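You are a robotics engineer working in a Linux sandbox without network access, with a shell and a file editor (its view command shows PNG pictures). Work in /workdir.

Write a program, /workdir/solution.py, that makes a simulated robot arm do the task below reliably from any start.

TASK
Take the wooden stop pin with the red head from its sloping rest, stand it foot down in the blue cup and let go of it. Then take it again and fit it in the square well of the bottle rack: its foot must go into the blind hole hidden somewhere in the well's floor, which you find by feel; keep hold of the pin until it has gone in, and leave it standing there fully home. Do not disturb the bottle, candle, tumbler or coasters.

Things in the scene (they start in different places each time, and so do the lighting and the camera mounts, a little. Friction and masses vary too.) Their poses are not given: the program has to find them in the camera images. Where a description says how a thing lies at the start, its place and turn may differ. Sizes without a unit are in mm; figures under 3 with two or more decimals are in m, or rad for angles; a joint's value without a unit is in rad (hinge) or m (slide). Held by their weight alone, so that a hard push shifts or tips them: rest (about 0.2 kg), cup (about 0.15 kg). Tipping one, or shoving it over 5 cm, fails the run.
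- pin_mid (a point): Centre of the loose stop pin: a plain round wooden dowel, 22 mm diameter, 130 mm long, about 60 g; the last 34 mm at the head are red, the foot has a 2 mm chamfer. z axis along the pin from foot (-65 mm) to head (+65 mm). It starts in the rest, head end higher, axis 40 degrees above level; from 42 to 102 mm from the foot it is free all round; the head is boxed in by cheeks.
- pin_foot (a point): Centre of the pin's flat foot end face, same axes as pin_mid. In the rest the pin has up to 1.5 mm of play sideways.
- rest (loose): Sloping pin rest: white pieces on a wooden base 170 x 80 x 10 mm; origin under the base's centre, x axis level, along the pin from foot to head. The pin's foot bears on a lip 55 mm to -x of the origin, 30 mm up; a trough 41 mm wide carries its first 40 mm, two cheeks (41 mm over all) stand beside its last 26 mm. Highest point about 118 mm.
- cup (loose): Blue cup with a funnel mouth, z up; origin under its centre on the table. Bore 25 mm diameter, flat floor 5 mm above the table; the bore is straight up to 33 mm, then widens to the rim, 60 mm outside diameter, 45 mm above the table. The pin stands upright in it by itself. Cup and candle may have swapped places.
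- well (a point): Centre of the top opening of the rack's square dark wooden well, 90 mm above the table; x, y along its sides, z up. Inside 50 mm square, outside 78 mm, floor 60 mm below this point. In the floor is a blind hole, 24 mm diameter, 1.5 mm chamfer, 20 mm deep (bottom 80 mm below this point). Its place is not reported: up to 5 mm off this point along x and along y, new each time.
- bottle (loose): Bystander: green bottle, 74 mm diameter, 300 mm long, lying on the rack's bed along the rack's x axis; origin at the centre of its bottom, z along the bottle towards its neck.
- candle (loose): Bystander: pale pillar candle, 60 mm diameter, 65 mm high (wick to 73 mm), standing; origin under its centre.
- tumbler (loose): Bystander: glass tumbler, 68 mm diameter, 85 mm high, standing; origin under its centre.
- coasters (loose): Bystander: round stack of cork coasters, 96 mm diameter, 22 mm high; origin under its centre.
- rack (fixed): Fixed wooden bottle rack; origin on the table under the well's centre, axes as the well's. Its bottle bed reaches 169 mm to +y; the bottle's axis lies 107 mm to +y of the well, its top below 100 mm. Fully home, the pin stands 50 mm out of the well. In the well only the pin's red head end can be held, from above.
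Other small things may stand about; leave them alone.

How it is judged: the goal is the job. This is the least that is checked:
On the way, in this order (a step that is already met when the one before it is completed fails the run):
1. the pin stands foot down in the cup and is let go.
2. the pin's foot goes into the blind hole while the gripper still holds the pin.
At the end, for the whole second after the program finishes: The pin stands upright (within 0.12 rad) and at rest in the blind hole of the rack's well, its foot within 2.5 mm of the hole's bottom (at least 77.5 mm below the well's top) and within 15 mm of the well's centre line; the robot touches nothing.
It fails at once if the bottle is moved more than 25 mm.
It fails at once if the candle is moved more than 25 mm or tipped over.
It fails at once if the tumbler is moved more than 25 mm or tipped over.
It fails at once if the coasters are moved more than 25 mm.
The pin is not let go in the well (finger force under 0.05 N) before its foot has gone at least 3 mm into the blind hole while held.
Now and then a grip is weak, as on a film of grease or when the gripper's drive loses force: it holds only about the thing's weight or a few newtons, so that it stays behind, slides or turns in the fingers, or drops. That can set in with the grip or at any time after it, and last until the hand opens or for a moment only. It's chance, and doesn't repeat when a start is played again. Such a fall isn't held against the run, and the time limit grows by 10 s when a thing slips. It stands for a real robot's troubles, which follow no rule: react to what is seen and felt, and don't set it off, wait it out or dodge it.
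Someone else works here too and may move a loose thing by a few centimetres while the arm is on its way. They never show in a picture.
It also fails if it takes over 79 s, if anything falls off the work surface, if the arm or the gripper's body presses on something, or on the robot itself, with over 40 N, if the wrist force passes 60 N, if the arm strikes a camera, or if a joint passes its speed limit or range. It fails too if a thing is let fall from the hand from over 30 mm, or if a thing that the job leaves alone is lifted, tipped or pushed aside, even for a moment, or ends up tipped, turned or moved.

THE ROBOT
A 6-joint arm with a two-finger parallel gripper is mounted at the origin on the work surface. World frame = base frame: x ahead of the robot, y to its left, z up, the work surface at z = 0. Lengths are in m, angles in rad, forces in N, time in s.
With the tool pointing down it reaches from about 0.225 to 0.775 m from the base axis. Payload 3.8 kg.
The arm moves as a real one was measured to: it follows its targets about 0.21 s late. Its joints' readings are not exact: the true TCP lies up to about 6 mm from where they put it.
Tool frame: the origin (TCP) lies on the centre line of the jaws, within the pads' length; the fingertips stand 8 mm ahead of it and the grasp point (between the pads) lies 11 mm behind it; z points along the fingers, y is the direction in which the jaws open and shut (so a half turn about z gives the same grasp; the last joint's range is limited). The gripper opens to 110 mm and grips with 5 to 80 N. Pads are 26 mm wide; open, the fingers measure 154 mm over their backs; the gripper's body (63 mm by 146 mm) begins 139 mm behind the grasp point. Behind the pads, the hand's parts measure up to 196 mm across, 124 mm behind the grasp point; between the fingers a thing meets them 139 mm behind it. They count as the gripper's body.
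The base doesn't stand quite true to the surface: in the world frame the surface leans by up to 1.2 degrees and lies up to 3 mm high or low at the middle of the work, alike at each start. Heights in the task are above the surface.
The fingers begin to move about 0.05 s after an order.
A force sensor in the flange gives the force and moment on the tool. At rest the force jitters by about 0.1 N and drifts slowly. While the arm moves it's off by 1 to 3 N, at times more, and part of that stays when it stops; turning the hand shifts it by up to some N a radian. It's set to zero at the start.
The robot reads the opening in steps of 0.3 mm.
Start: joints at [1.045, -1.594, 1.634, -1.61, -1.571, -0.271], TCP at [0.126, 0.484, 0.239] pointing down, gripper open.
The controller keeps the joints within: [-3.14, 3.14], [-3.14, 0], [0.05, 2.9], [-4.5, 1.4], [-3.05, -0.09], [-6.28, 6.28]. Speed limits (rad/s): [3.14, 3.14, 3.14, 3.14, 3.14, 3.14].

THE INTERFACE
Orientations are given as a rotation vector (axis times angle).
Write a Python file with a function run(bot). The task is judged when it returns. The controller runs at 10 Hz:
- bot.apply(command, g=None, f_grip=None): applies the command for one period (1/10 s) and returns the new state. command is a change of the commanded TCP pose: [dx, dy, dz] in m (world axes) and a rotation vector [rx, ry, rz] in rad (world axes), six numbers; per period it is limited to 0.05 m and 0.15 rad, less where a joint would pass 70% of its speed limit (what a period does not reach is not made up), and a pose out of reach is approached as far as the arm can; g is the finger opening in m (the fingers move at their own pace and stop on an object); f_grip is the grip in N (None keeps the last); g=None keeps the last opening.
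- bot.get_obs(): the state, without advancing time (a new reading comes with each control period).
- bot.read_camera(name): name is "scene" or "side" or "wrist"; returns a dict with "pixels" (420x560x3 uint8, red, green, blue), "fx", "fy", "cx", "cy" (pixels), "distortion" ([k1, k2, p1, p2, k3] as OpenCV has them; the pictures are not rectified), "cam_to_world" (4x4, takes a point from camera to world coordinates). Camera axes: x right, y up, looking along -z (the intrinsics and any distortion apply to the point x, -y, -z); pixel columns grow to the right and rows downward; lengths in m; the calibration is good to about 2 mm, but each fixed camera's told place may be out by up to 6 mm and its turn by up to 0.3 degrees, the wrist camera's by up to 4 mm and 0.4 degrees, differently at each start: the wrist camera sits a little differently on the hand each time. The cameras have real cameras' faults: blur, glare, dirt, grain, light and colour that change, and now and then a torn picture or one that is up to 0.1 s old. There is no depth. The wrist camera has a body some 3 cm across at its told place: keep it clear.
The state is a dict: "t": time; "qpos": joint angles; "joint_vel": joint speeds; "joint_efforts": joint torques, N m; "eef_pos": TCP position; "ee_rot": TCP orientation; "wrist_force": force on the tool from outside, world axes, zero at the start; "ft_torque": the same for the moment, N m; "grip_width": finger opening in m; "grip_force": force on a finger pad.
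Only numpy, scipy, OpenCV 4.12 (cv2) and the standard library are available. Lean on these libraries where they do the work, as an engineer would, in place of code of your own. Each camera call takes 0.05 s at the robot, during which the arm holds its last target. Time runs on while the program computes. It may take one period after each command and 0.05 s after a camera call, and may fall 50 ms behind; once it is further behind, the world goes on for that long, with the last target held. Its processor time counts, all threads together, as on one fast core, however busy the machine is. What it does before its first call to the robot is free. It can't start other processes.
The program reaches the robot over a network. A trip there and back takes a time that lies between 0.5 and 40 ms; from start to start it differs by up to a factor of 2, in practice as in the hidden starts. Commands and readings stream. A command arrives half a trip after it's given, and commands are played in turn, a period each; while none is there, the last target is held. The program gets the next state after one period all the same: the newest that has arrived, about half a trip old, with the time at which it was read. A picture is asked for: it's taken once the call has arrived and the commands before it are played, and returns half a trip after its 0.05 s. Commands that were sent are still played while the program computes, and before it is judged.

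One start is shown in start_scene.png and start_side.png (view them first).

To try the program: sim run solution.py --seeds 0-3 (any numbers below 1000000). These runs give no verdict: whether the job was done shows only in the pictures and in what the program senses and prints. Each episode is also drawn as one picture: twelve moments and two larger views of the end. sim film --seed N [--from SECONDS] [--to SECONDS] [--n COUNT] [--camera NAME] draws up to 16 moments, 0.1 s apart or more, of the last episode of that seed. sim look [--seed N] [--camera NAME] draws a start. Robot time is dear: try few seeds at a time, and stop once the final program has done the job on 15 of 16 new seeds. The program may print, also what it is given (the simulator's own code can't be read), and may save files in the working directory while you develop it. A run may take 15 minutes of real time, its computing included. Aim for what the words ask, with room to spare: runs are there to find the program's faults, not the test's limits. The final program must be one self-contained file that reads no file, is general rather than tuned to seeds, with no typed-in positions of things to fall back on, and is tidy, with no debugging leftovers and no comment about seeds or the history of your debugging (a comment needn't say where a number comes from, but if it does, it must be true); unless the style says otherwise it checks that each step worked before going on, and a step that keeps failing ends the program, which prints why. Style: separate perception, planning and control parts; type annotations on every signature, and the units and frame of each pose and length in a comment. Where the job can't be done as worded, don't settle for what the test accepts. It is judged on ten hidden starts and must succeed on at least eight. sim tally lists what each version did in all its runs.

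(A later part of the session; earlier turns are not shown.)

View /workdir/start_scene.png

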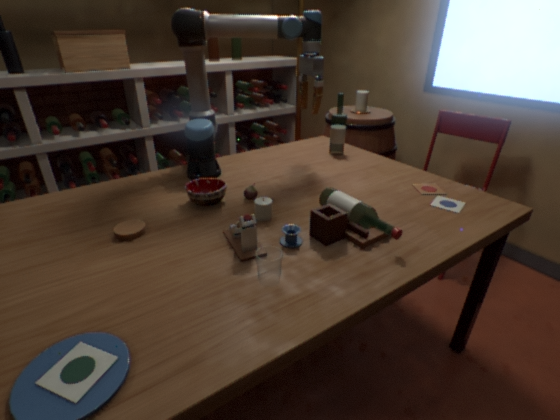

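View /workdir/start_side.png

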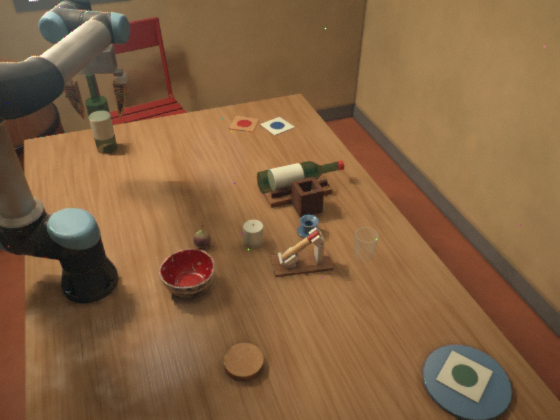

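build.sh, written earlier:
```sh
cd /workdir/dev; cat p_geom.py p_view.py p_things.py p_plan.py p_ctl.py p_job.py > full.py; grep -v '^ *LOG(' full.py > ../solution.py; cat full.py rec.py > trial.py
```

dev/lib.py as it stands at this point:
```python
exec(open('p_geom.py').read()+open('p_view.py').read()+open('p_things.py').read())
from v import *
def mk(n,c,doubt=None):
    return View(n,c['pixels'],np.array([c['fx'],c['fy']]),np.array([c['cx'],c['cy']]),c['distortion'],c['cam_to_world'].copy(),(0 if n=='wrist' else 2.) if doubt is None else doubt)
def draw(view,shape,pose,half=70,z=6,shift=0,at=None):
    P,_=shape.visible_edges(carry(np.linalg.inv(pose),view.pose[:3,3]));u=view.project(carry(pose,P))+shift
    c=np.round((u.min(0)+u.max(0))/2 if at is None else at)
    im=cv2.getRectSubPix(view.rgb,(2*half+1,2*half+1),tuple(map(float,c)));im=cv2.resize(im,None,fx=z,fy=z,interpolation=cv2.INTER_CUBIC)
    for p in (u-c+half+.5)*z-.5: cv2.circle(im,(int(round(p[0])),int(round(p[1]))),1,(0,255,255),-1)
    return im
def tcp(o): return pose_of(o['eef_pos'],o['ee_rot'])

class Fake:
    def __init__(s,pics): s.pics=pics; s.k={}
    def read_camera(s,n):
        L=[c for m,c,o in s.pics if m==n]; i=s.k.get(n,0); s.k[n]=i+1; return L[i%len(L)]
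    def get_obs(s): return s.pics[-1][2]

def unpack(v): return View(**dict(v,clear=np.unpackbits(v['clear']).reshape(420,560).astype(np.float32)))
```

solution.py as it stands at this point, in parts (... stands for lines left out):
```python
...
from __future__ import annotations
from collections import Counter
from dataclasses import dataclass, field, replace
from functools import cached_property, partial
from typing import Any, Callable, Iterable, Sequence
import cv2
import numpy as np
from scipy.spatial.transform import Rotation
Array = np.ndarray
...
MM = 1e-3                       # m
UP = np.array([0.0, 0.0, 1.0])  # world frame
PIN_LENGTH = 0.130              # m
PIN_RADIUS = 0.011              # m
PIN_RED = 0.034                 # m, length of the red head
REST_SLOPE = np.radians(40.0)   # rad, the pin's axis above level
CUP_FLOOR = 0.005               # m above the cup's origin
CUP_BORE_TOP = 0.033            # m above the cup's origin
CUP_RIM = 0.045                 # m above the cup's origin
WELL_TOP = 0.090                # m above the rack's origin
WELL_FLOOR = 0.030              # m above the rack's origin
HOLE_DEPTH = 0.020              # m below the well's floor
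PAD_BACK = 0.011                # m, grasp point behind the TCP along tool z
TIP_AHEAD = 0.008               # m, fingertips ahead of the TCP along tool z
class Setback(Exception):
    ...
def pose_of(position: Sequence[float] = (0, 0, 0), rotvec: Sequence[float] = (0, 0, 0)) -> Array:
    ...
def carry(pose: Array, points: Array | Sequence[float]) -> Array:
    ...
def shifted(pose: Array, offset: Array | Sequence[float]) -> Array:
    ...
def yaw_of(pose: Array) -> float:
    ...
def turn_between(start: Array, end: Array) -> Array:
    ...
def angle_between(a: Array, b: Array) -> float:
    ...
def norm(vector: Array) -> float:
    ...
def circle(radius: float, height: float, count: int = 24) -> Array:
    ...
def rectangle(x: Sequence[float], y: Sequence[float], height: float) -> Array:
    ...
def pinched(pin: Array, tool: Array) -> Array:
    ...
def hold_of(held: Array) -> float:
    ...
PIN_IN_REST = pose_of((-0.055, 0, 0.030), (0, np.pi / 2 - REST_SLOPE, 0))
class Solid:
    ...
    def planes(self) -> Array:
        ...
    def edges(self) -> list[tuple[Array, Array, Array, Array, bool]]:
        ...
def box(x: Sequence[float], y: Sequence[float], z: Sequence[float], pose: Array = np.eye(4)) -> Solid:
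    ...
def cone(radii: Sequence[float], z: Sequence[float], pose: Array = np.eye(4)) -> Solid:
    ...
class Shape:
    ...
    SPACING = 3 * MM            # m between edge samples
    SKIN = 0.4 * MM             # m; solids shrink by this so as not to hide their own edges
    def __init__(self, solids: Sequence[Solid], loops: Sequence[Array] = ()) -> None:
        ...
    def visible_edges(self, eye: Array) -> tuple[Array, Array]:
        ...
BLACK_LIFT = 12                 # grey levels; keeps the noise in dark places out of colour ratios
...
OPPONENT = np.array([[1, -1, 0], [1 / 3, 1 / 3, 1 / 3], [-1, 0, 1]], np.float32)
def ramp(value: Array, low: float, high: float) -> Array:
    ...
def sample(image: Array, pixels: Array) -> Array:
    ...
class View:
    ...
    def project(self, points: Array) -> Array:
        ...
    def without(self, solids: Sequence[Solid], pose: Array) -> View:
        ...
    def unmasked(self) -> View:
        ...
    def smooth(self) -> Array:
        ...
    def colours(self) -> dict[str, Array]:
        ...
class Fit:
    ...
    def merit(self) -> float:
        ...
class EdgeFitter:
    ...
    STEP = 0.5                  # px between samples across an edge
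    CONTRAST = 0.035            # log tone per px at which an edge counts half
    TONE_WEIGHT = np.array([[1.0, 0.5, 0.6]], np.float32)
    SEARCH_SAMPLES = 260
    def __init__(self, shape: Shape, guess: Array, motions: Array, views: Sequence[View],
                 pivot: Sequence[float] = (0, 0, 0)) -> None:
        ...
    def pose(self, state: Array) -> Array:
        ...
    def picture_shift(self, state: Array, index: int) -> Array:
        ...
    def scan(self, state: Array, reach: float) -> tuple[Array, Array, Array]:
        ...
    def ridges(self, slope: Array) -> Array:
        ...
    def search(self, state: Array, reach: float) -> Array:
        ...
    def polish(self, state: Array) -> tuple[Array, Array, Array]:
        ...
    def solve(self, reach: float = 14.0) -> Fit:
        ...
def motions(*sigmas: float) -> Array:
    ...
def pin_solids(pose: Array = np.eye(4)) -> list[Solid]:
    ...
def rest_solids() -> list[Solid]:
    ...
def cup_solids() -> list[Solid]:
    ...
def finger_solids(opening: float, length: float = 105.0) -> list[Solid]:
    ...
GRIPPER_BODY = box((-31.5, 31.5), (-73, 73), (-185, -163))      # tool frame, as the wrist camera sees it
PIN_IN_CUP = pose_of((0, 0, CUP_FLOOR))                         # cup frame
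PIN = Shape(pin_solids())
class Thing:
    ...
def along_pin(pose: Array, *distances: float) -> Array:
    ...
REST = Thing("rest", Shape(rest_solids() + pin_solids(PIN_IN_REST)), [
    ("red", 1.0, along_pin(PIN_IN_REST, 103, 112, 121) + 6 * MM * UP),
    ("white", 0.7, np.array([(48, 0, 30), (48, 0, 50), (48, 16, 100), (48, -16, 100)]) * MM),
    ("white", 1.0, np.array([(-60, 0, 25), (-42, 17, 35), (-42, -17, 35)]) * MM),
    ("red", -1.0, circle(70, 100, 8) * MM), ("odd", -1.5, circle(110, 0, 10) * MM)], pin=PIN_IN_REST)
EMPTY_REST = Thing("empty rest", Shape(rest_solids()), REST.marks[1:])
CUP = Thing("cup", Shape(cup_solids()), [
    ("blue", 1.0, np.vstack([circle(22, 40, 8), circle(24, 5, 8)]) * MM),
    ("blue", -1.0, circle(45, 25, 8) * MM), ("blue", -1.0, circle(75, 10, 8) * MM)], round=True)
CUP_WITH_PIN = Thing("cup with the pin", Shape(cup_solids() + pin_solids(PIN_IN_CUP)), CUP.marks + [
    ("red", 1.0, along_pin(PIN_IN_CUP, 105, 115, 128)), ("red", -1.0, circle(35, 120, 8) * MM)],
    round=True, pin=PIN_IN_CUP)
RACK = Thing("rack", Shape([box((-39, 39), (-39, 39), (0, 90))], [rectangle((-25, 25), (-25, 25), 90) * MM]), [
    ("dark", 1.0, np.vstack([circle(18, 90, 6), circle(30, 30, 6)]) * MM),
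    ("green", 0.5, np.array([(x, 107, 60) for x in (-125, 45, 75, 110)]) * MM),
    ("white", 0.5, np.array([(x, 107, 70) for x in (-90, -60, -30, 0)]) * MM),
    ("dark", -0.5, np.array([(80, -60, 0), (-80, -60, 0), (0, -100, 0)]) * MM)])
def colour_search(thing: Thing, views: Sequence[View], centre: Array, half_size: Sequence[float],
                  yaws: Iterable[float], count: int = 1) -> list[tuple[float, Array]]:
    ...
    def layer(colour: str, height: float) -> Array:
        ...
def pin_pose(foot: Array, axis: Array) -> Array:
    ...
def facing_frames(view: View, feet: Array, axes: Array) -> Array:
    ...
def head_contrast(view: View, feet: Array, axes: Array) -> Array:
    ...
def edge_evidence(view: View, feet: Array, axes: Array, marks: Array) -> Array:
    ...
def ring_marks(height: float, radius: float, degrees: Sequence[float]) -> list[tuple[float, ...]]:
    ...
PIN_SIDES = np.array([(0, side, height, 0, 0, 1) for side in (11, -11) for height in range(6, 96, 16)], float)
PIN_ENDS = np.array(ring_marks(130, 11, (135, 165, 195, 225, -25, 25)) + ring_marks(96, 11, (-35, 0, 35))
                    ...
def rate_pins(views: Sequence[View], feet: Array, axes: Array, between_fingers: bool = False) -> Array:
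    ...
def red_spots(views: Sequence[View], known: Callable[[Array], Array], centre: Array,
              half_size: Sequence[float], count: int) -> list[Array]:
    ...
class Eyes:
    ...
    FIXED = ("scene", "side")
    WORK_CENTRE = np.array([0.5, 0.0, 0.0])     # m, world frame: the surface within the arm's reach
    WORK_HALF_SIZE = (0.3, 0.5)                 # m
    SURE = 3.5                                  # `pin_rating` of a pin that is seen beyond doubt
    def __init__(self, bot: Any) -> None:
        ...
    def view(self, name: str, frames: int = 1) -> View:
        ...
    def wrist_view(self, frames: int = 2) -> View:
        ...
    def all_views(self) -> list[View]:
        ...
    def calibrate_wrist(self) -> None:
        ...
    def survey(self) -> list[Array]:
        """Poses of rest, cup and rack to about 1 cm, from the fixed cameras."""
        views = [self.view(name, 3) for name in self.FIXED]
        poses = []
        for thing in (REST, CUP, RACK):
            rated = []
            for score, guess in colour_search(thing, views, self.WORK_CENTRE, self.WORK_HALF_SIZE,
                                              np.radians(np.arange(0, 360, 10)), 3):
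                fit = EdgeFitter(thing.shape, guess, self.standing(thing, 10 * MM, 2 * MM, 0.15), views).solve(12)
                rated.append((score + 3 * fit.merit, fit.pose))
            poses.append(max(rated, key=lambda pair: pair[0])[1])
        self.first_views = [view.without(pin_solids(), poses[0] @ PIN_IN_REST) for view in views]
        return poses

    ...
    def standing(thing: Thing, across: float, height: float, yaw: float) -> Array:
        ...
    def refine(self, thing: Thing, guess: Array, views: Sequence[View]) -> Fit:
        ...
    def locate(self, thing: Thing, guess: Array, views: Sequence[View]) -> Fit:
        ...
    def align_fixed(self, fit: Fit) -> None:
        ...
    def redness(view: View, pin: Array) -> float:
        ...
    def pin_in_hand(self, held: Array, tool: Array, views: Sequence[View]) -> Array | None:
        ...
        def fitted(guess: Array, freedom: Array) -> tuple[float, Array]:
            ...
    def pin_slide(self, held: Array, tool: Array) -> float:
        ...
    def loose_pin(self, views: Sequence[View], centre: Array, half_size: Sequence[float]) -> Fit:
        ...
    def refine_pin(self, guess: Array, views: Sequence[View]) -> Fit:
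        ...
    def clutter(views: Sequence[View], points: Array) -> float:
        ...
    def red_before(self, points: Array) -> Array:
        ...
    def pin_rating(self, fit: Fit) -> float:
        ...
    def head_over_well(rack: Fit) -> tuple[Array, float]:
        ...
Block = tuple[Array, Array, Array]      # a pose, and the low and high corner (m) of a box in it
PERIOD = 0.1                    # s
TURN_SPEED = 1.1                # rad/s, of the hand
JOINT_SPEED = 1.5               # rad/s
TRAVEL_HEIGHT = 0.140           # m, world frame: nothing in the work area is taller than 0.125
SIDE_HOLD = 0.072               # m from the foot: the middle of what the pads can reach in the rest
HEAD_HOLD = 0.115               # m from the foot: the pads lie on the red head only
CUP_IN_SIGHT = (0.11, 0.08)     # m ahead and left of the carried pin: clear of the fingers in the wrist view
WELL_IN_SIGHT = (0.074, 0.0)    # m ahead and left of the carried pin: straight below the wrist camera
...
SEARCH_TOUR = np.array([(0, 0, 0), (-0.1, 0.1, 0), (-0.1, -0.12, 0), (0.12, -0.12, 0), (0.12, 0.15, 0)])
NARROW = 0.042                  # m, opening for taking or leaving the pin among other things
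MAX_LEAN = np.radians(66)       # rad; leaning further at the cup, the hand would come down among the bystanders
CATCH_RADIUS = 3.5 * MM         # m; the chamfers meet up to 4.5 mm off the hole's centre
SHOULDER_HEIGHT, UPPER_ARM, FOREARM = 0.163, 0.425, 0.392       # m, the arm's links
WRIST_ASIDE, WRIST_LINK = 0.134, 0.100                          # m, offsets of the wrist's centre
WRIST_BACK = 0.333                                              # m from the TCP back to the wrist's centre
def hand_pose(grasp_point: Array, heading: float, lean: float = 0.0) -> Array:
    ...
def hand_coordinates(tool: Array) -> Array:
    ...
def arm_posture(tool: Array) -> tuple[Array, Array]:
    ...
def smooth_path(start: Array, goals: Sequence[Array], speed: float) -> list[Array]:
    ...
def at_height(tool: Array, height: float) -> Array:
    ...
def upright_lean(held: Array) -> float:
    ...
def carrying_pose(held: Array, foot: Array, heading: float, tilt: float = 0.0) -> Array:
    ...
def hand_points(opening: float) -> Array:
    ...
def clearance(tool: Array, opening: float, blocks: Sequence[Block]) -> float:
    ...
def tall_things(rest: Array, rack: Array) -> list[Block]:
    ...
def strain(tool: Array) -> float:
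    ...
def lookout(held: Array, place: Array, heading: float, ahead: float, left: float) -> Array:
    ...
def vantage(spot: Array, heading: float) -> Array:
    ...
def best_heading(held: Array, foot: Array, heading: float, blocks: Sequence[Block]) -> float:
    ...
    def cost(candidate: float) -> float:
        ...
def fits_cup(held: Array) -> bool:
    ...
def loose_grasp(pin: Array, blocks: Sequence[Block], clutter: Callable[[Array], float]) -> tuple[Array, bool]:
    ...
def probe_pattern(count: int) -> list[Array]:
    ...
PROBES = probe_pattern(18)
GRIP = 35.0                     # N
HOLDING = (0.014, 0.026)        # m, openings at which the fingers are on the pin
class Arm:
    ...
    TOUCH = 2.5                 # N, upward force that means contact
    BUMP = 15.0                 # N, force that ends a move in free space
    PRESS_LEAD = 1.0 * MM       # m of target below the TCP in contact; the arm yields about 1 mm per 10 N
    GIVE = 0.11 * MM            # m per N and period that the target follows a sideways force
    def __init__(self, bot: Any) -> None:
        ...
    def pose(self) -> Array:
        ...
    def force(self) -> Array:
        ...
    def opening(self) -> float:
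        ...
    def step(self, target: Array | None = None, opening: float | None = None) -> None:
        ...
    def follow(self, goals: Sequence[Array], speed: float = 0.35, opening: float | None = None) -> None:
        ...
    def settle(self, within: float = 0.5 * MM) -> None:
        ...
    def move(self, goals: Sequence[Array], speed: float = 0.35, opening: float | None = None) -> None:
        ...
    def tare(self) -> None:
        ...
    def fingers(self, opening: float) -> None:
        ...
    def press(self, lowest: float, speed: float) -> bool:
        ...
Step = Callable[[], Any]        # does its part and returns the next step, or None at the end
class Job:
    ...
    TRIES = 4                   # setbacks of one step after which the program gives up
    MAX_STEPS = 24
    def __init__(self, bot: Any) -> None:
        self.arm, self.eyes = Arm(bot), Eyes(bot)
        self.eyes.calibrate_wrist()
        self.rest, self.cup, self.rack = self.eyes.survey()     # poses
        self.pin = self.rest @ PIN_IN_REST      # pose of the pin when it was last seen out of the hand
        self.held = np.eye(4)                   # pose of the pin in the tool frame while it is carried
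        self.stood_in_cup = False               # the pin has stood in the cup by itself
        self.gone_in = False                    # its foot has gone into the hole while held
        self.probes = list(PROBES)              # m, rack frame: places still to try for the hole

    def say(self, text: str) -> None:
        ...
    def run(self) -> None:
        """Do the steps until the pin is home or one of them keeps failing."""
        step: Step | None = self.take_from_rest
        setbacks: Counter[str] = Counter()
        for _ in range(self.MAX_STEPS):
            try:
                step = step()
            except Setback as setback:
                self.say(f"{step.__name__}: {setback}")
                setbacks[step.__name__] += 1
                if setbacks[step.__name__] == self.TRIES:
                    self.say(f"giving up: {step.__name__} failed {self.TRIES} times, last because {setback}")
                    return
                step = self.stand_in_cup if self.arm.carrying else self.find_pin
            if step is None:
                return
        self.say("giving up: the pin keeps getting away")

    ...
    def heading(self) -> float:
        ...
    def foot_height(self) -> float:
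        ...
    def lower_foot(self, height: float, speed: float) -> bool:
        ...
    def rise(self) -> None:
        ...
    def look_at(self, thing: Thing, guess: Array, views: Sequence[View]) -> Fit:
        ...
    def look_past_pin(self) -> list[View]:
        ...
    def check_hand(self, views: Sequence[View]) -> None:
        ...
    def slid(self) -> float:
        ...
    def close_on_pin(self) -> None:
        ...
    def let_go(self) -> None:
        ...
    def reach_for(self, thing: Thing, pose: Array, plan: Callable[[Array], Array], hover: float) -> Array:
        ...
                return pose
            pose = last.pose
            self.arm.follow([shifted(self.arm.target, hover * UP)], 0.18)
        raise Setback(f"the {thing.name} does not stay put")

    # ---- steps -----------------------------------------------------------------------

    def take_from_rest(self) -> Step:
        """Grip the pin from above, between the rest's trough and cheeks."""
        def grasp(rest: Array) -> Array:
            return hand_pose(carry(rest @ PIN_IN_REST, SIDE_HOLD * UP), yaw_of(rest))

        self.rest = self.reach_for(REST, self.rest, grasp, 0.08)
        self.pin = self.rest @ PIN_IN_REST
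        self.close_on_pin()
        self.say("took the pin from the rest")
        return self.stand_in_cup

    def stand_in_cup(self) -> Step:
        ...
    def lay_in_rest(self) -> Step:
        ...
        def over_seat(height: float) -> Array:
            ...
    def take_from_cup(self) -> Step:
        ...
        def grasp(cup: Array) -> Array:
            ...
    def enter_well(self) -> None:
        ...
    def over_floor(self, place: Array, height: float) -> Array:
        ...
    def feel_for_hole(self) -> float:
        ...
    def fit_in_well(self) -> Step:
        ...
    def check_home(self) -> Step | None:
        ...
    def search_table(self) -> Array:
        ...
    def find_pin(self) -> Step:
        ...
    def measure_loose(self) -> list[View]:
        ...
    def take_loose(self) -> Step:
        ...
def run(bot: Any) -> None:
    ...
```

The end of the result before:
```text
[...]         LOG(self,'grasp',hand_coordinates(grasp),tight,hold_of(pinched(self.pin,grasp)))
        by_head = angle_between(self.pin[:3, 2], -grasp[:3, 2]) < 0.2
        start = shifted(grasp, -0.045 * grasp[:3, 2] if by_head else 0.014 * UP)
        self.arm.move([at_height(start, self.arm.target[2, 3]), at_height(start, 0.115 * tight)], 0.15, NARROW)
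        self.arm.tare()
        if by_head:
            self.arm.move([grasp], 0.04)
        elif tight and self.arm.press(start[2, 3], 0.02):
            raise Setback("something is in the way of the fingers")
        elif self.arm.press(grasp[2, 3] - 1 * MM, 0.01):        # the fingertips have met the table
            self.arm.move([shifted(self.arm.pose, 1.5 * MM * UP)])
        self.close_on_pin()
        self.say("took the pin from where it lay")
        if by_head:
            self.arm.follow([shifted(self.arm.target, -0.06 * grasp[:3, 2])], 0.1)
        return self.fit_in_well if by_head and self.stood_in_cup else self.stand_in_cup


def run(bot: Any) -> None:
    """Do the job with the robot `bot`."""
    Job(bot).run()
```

```bash
cd /workdir/dev && python - <<'E'
import re
def sub(f,a,b):
    s=open(f).read(); assert s.count(a)==1,(f,a,s.count(a)); open(f,'w').write(s.replace(a,b))
sub('p_things.py','''            poses.append(max(rated, key=lambda pair: pair[0])[1])
''','''            rating, pose = max(rated, key=lambda pair: pair[0])
            if rating < 1.5:
                raise Setback(f"the {thing.name} is not to be seen")
            poses.append(pose)
''')
sub('p_job.py','''        self.eyes.calibrate_wrist()
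        self.rest, self.cup, self.rack = self.eyes.survey()     # poses
        self.pin = self.rest @ PIN_IN_REST      # pose of the pin when it was last seen out of the hand
''','''        self.rest = self.cup = self.rack = np.eye(4)    # poses, from the survey on
        self.pin = np.eye(4)                    # pose of the pin when it was last seen out of the hand
''')
sub('p_job.py','step: Step | None = self.take_from_rest','step: Step | None = self.survey')
sub('p_job.py','''                step = self.stand_in_cup if self.arm.carrying else self.find_pin
''','''                if step != self.survey:
                    step = self.stand_in_cup if self.arm.carrying else self.find_pin
''')
sub('p_job.py','''    def take_from_rest(self) -> Step:
''','''    def survey(self) -> Step:
        """Calibrate the wrist camera, and find the rest, the cup and the rack."""
        self.eyes.calibrate_wrist()
        self.rest, self.cup, self.rack = self.eyes.survey()
        return self.take_from_rest

    def take_from_rest(self) -> Step:
''')
E
sh build.sh
cat > lint.py <<'E'
import ast,re,collections
src=open('/workdir/solution.py').read(); t=ast.parse(src)
names=collections.Counter(re.findall(r'[A-Za-z_]\w*',src))
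used=collections.Counter()
for n in ast.walk(t):
    if isinstance(n,ast.Name) and isinstance(n.ctx,ast.Load): used[n.id]+=1
    if isinstance(n,ast.Attribute) and isinstance(n.ctx,ast.Load): used[n.attr]+=1
for n in ast.walk(t):
    if isinstance(n,(ast.FunctionDef,ast.ClassDef)):
        if not used[n.name]: print('unused def',n.name)
        if not ast.get_docstring(n): print('no doc',n.name,n.lineno)
    if isinstance(n,ast.FunctionDef):
        if n.returns is None: print('no ret',n.name)
        for a in n.args.args+n.args.kwonlyargs+([n.args.vararg] if n.args.vararg else []):
            if a.annotation is None and a.arg!='self': print('no ann',n.name,a.arg)
            if a.arg!='self' and not any(isinstance(m,ast.Name) and m.id==a.arg for m in ast.walk(n)): print('unused arg',n.name,a.arg)
    if isinstance(n,ast.Name) and isinstance(n.ctx,ast.Store) and not used[n.id] and n.id!='_': print('unused',n.id,n.lineno)
    if isinstance(n,ast.Attribute) and isinstance(n.ctx,ast.Store) and not used[n.attr]: print('unused attr',n.attr,n.lineno)
    if isinstance(n,(ast.Import,ast.ImportFrom)):
        for a in n.names:
            if not used[(a.asname or a.name)]: print('unused import',a.name)
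    if isinstance(n,ast.Lambda): print('lambda',n.lineno)
for i,l in enumerate(src.split('\n'),1):
    if len(l)>120: print('long',i,len(l),l.strip()[:60])
    if re.search(r'LOG|DEV|seed|debug',l): print('leftover',i,l)
E
python lint.py; cat rec.py
```

```text
unused import annotations
unused def __init__
no doc __init__ 158
unused def __init__
no doc __init__ 292
unused def __init__
no doc __init__ 607
no doc cost 924
unused def __init__
no doc __init__ 1001
unused def __init__
no doc __init__ 1113
no doc fitted 701
no doc grasp 1255
no doc over_seat 1300
no doc grasp 1317
lambda 218
lambda 682
lambda 964
lambda 1414
lambda 660
long 680 121 close_up = EdgeFitter(thing.shape, coloured, self.standing(t
long 705 124 slides, turns = (grid.ravel() for grid in np.meshgrid(np.ara
long 709 128 best = red[np.argmax(rate_pins(views, feet[red], axes[red], 
long 762 127 old = 4 * self.red_before(along_pin(fit.pose, 104, 113, 122)
long 1446 122 self.eyes.loose_pin(views, carry(self.pin, HEAD_HOLD * UP), 
long 1459 122 grasp, tight = loose_grasp(self.pin, [*tall_things(self.rest
INJECT={}

_run=run
class _Rec:
    def __init__(s,b): s.b=b; s.was=False; s.grips=0; s.fired=None; s.shut=False; s.log=[]; s.pics=[]
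    def apply(s,c,g=None,f_grip=None):
        if INJECT and s.pics:
            key=int(abs([c_ for n,c_,o in s.pics if n=='side'][0]['cam_to_world'][0,3])*1e6)
            o=s.b.get_obs(); hold=o['grip_force']>3
            if hold and not s.was: s.grips+=1; s.t0=o['t']
            s.was=hold
            if key in INJECT and s.fired is None and s.grips==INJECT[key][0] and o['t']-s.t0>INJECT[key][1]:
                s.fired=o['t']; print('   INJECTED drop at %.1f'%o['t'],o['eef_pos'])
            if s.fired is not None and len(INJECT[key])>2:
                if g is not None and g>.03: s.shut=True
                if not s.shut: g=.02018
            elif s.fired is not None and o['t']<s.fired+.35: g=.028
            elif s.fired is not None and not s.shut: s.shut=True; g=0. if g is None else g
        o=s.b.apply(c,g,f_grip); s.log.append((np.array(c),g,f_grip,o)); return o
    def get_obs(s): return s.b.get_obs()
    def read_camera(s,n):
        c=s.b.read_camera(n); s.pics.append((n,c,s.b.get_obs())); return c
_fits=[]
_solve=EdgeFitter.solve
def _s(self,reach=14.):
    f=_solve(self,reach)
    nm=[k for k,v in globals().items() if v is self.shape or (isinstance(v,Thing) and v.shape is self.shape)]
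    _fits.append(dict(t=_R.get_obs()['t'],obs=_R.get_obs(),name=nm[0] if nm else 'hand',guess=self.guess,motions=self.motions,pivot=self.pivot,reach=reach,fit=dict(vars(f),views=None),views=self.views))
    return f
EdgeFitter.solve=_s
def run(bot):
    import pickle,time
    global _R
    _R=_Rec(bot)
    try: _run(_R)
    finally:
        key='%d'%int(abs(_R.pics[-1][1]['fx'])*0+abs([c for n,c,o in _R.pics if n=='side'][0]['cam_to_world'][0,3])*1e6)
        print('rec',key)
        memo={}
        for f in _fits: f['views']=[memo.setdefault(id(v),dict({k:getattr(v,k) for k in('name','rgb','focal','centre','distortion','pose','doubt')},clear=np.packbits(v.clear>0))) for v in f['views']]
        pickle.dump(dict(log=_R.log,fits=_fits),open('data/r_%s.pkl'%key,'wb'))

np.set_printoptions(precision=4,suppress=True,linewidth=200)
def LOG(j,*a):
    out=[]
    for x in a:
        if isinstance(x,Fit): out+=[np.r_[x.pose[:3,3],yaw_of(x.pose)],np.round(x.support,2),np.round(np.concatenate(x.shifts[-2:]),1)]
        else: out.append(x)
    print('   %.1f'%j.arm.state['t'],*out)
```

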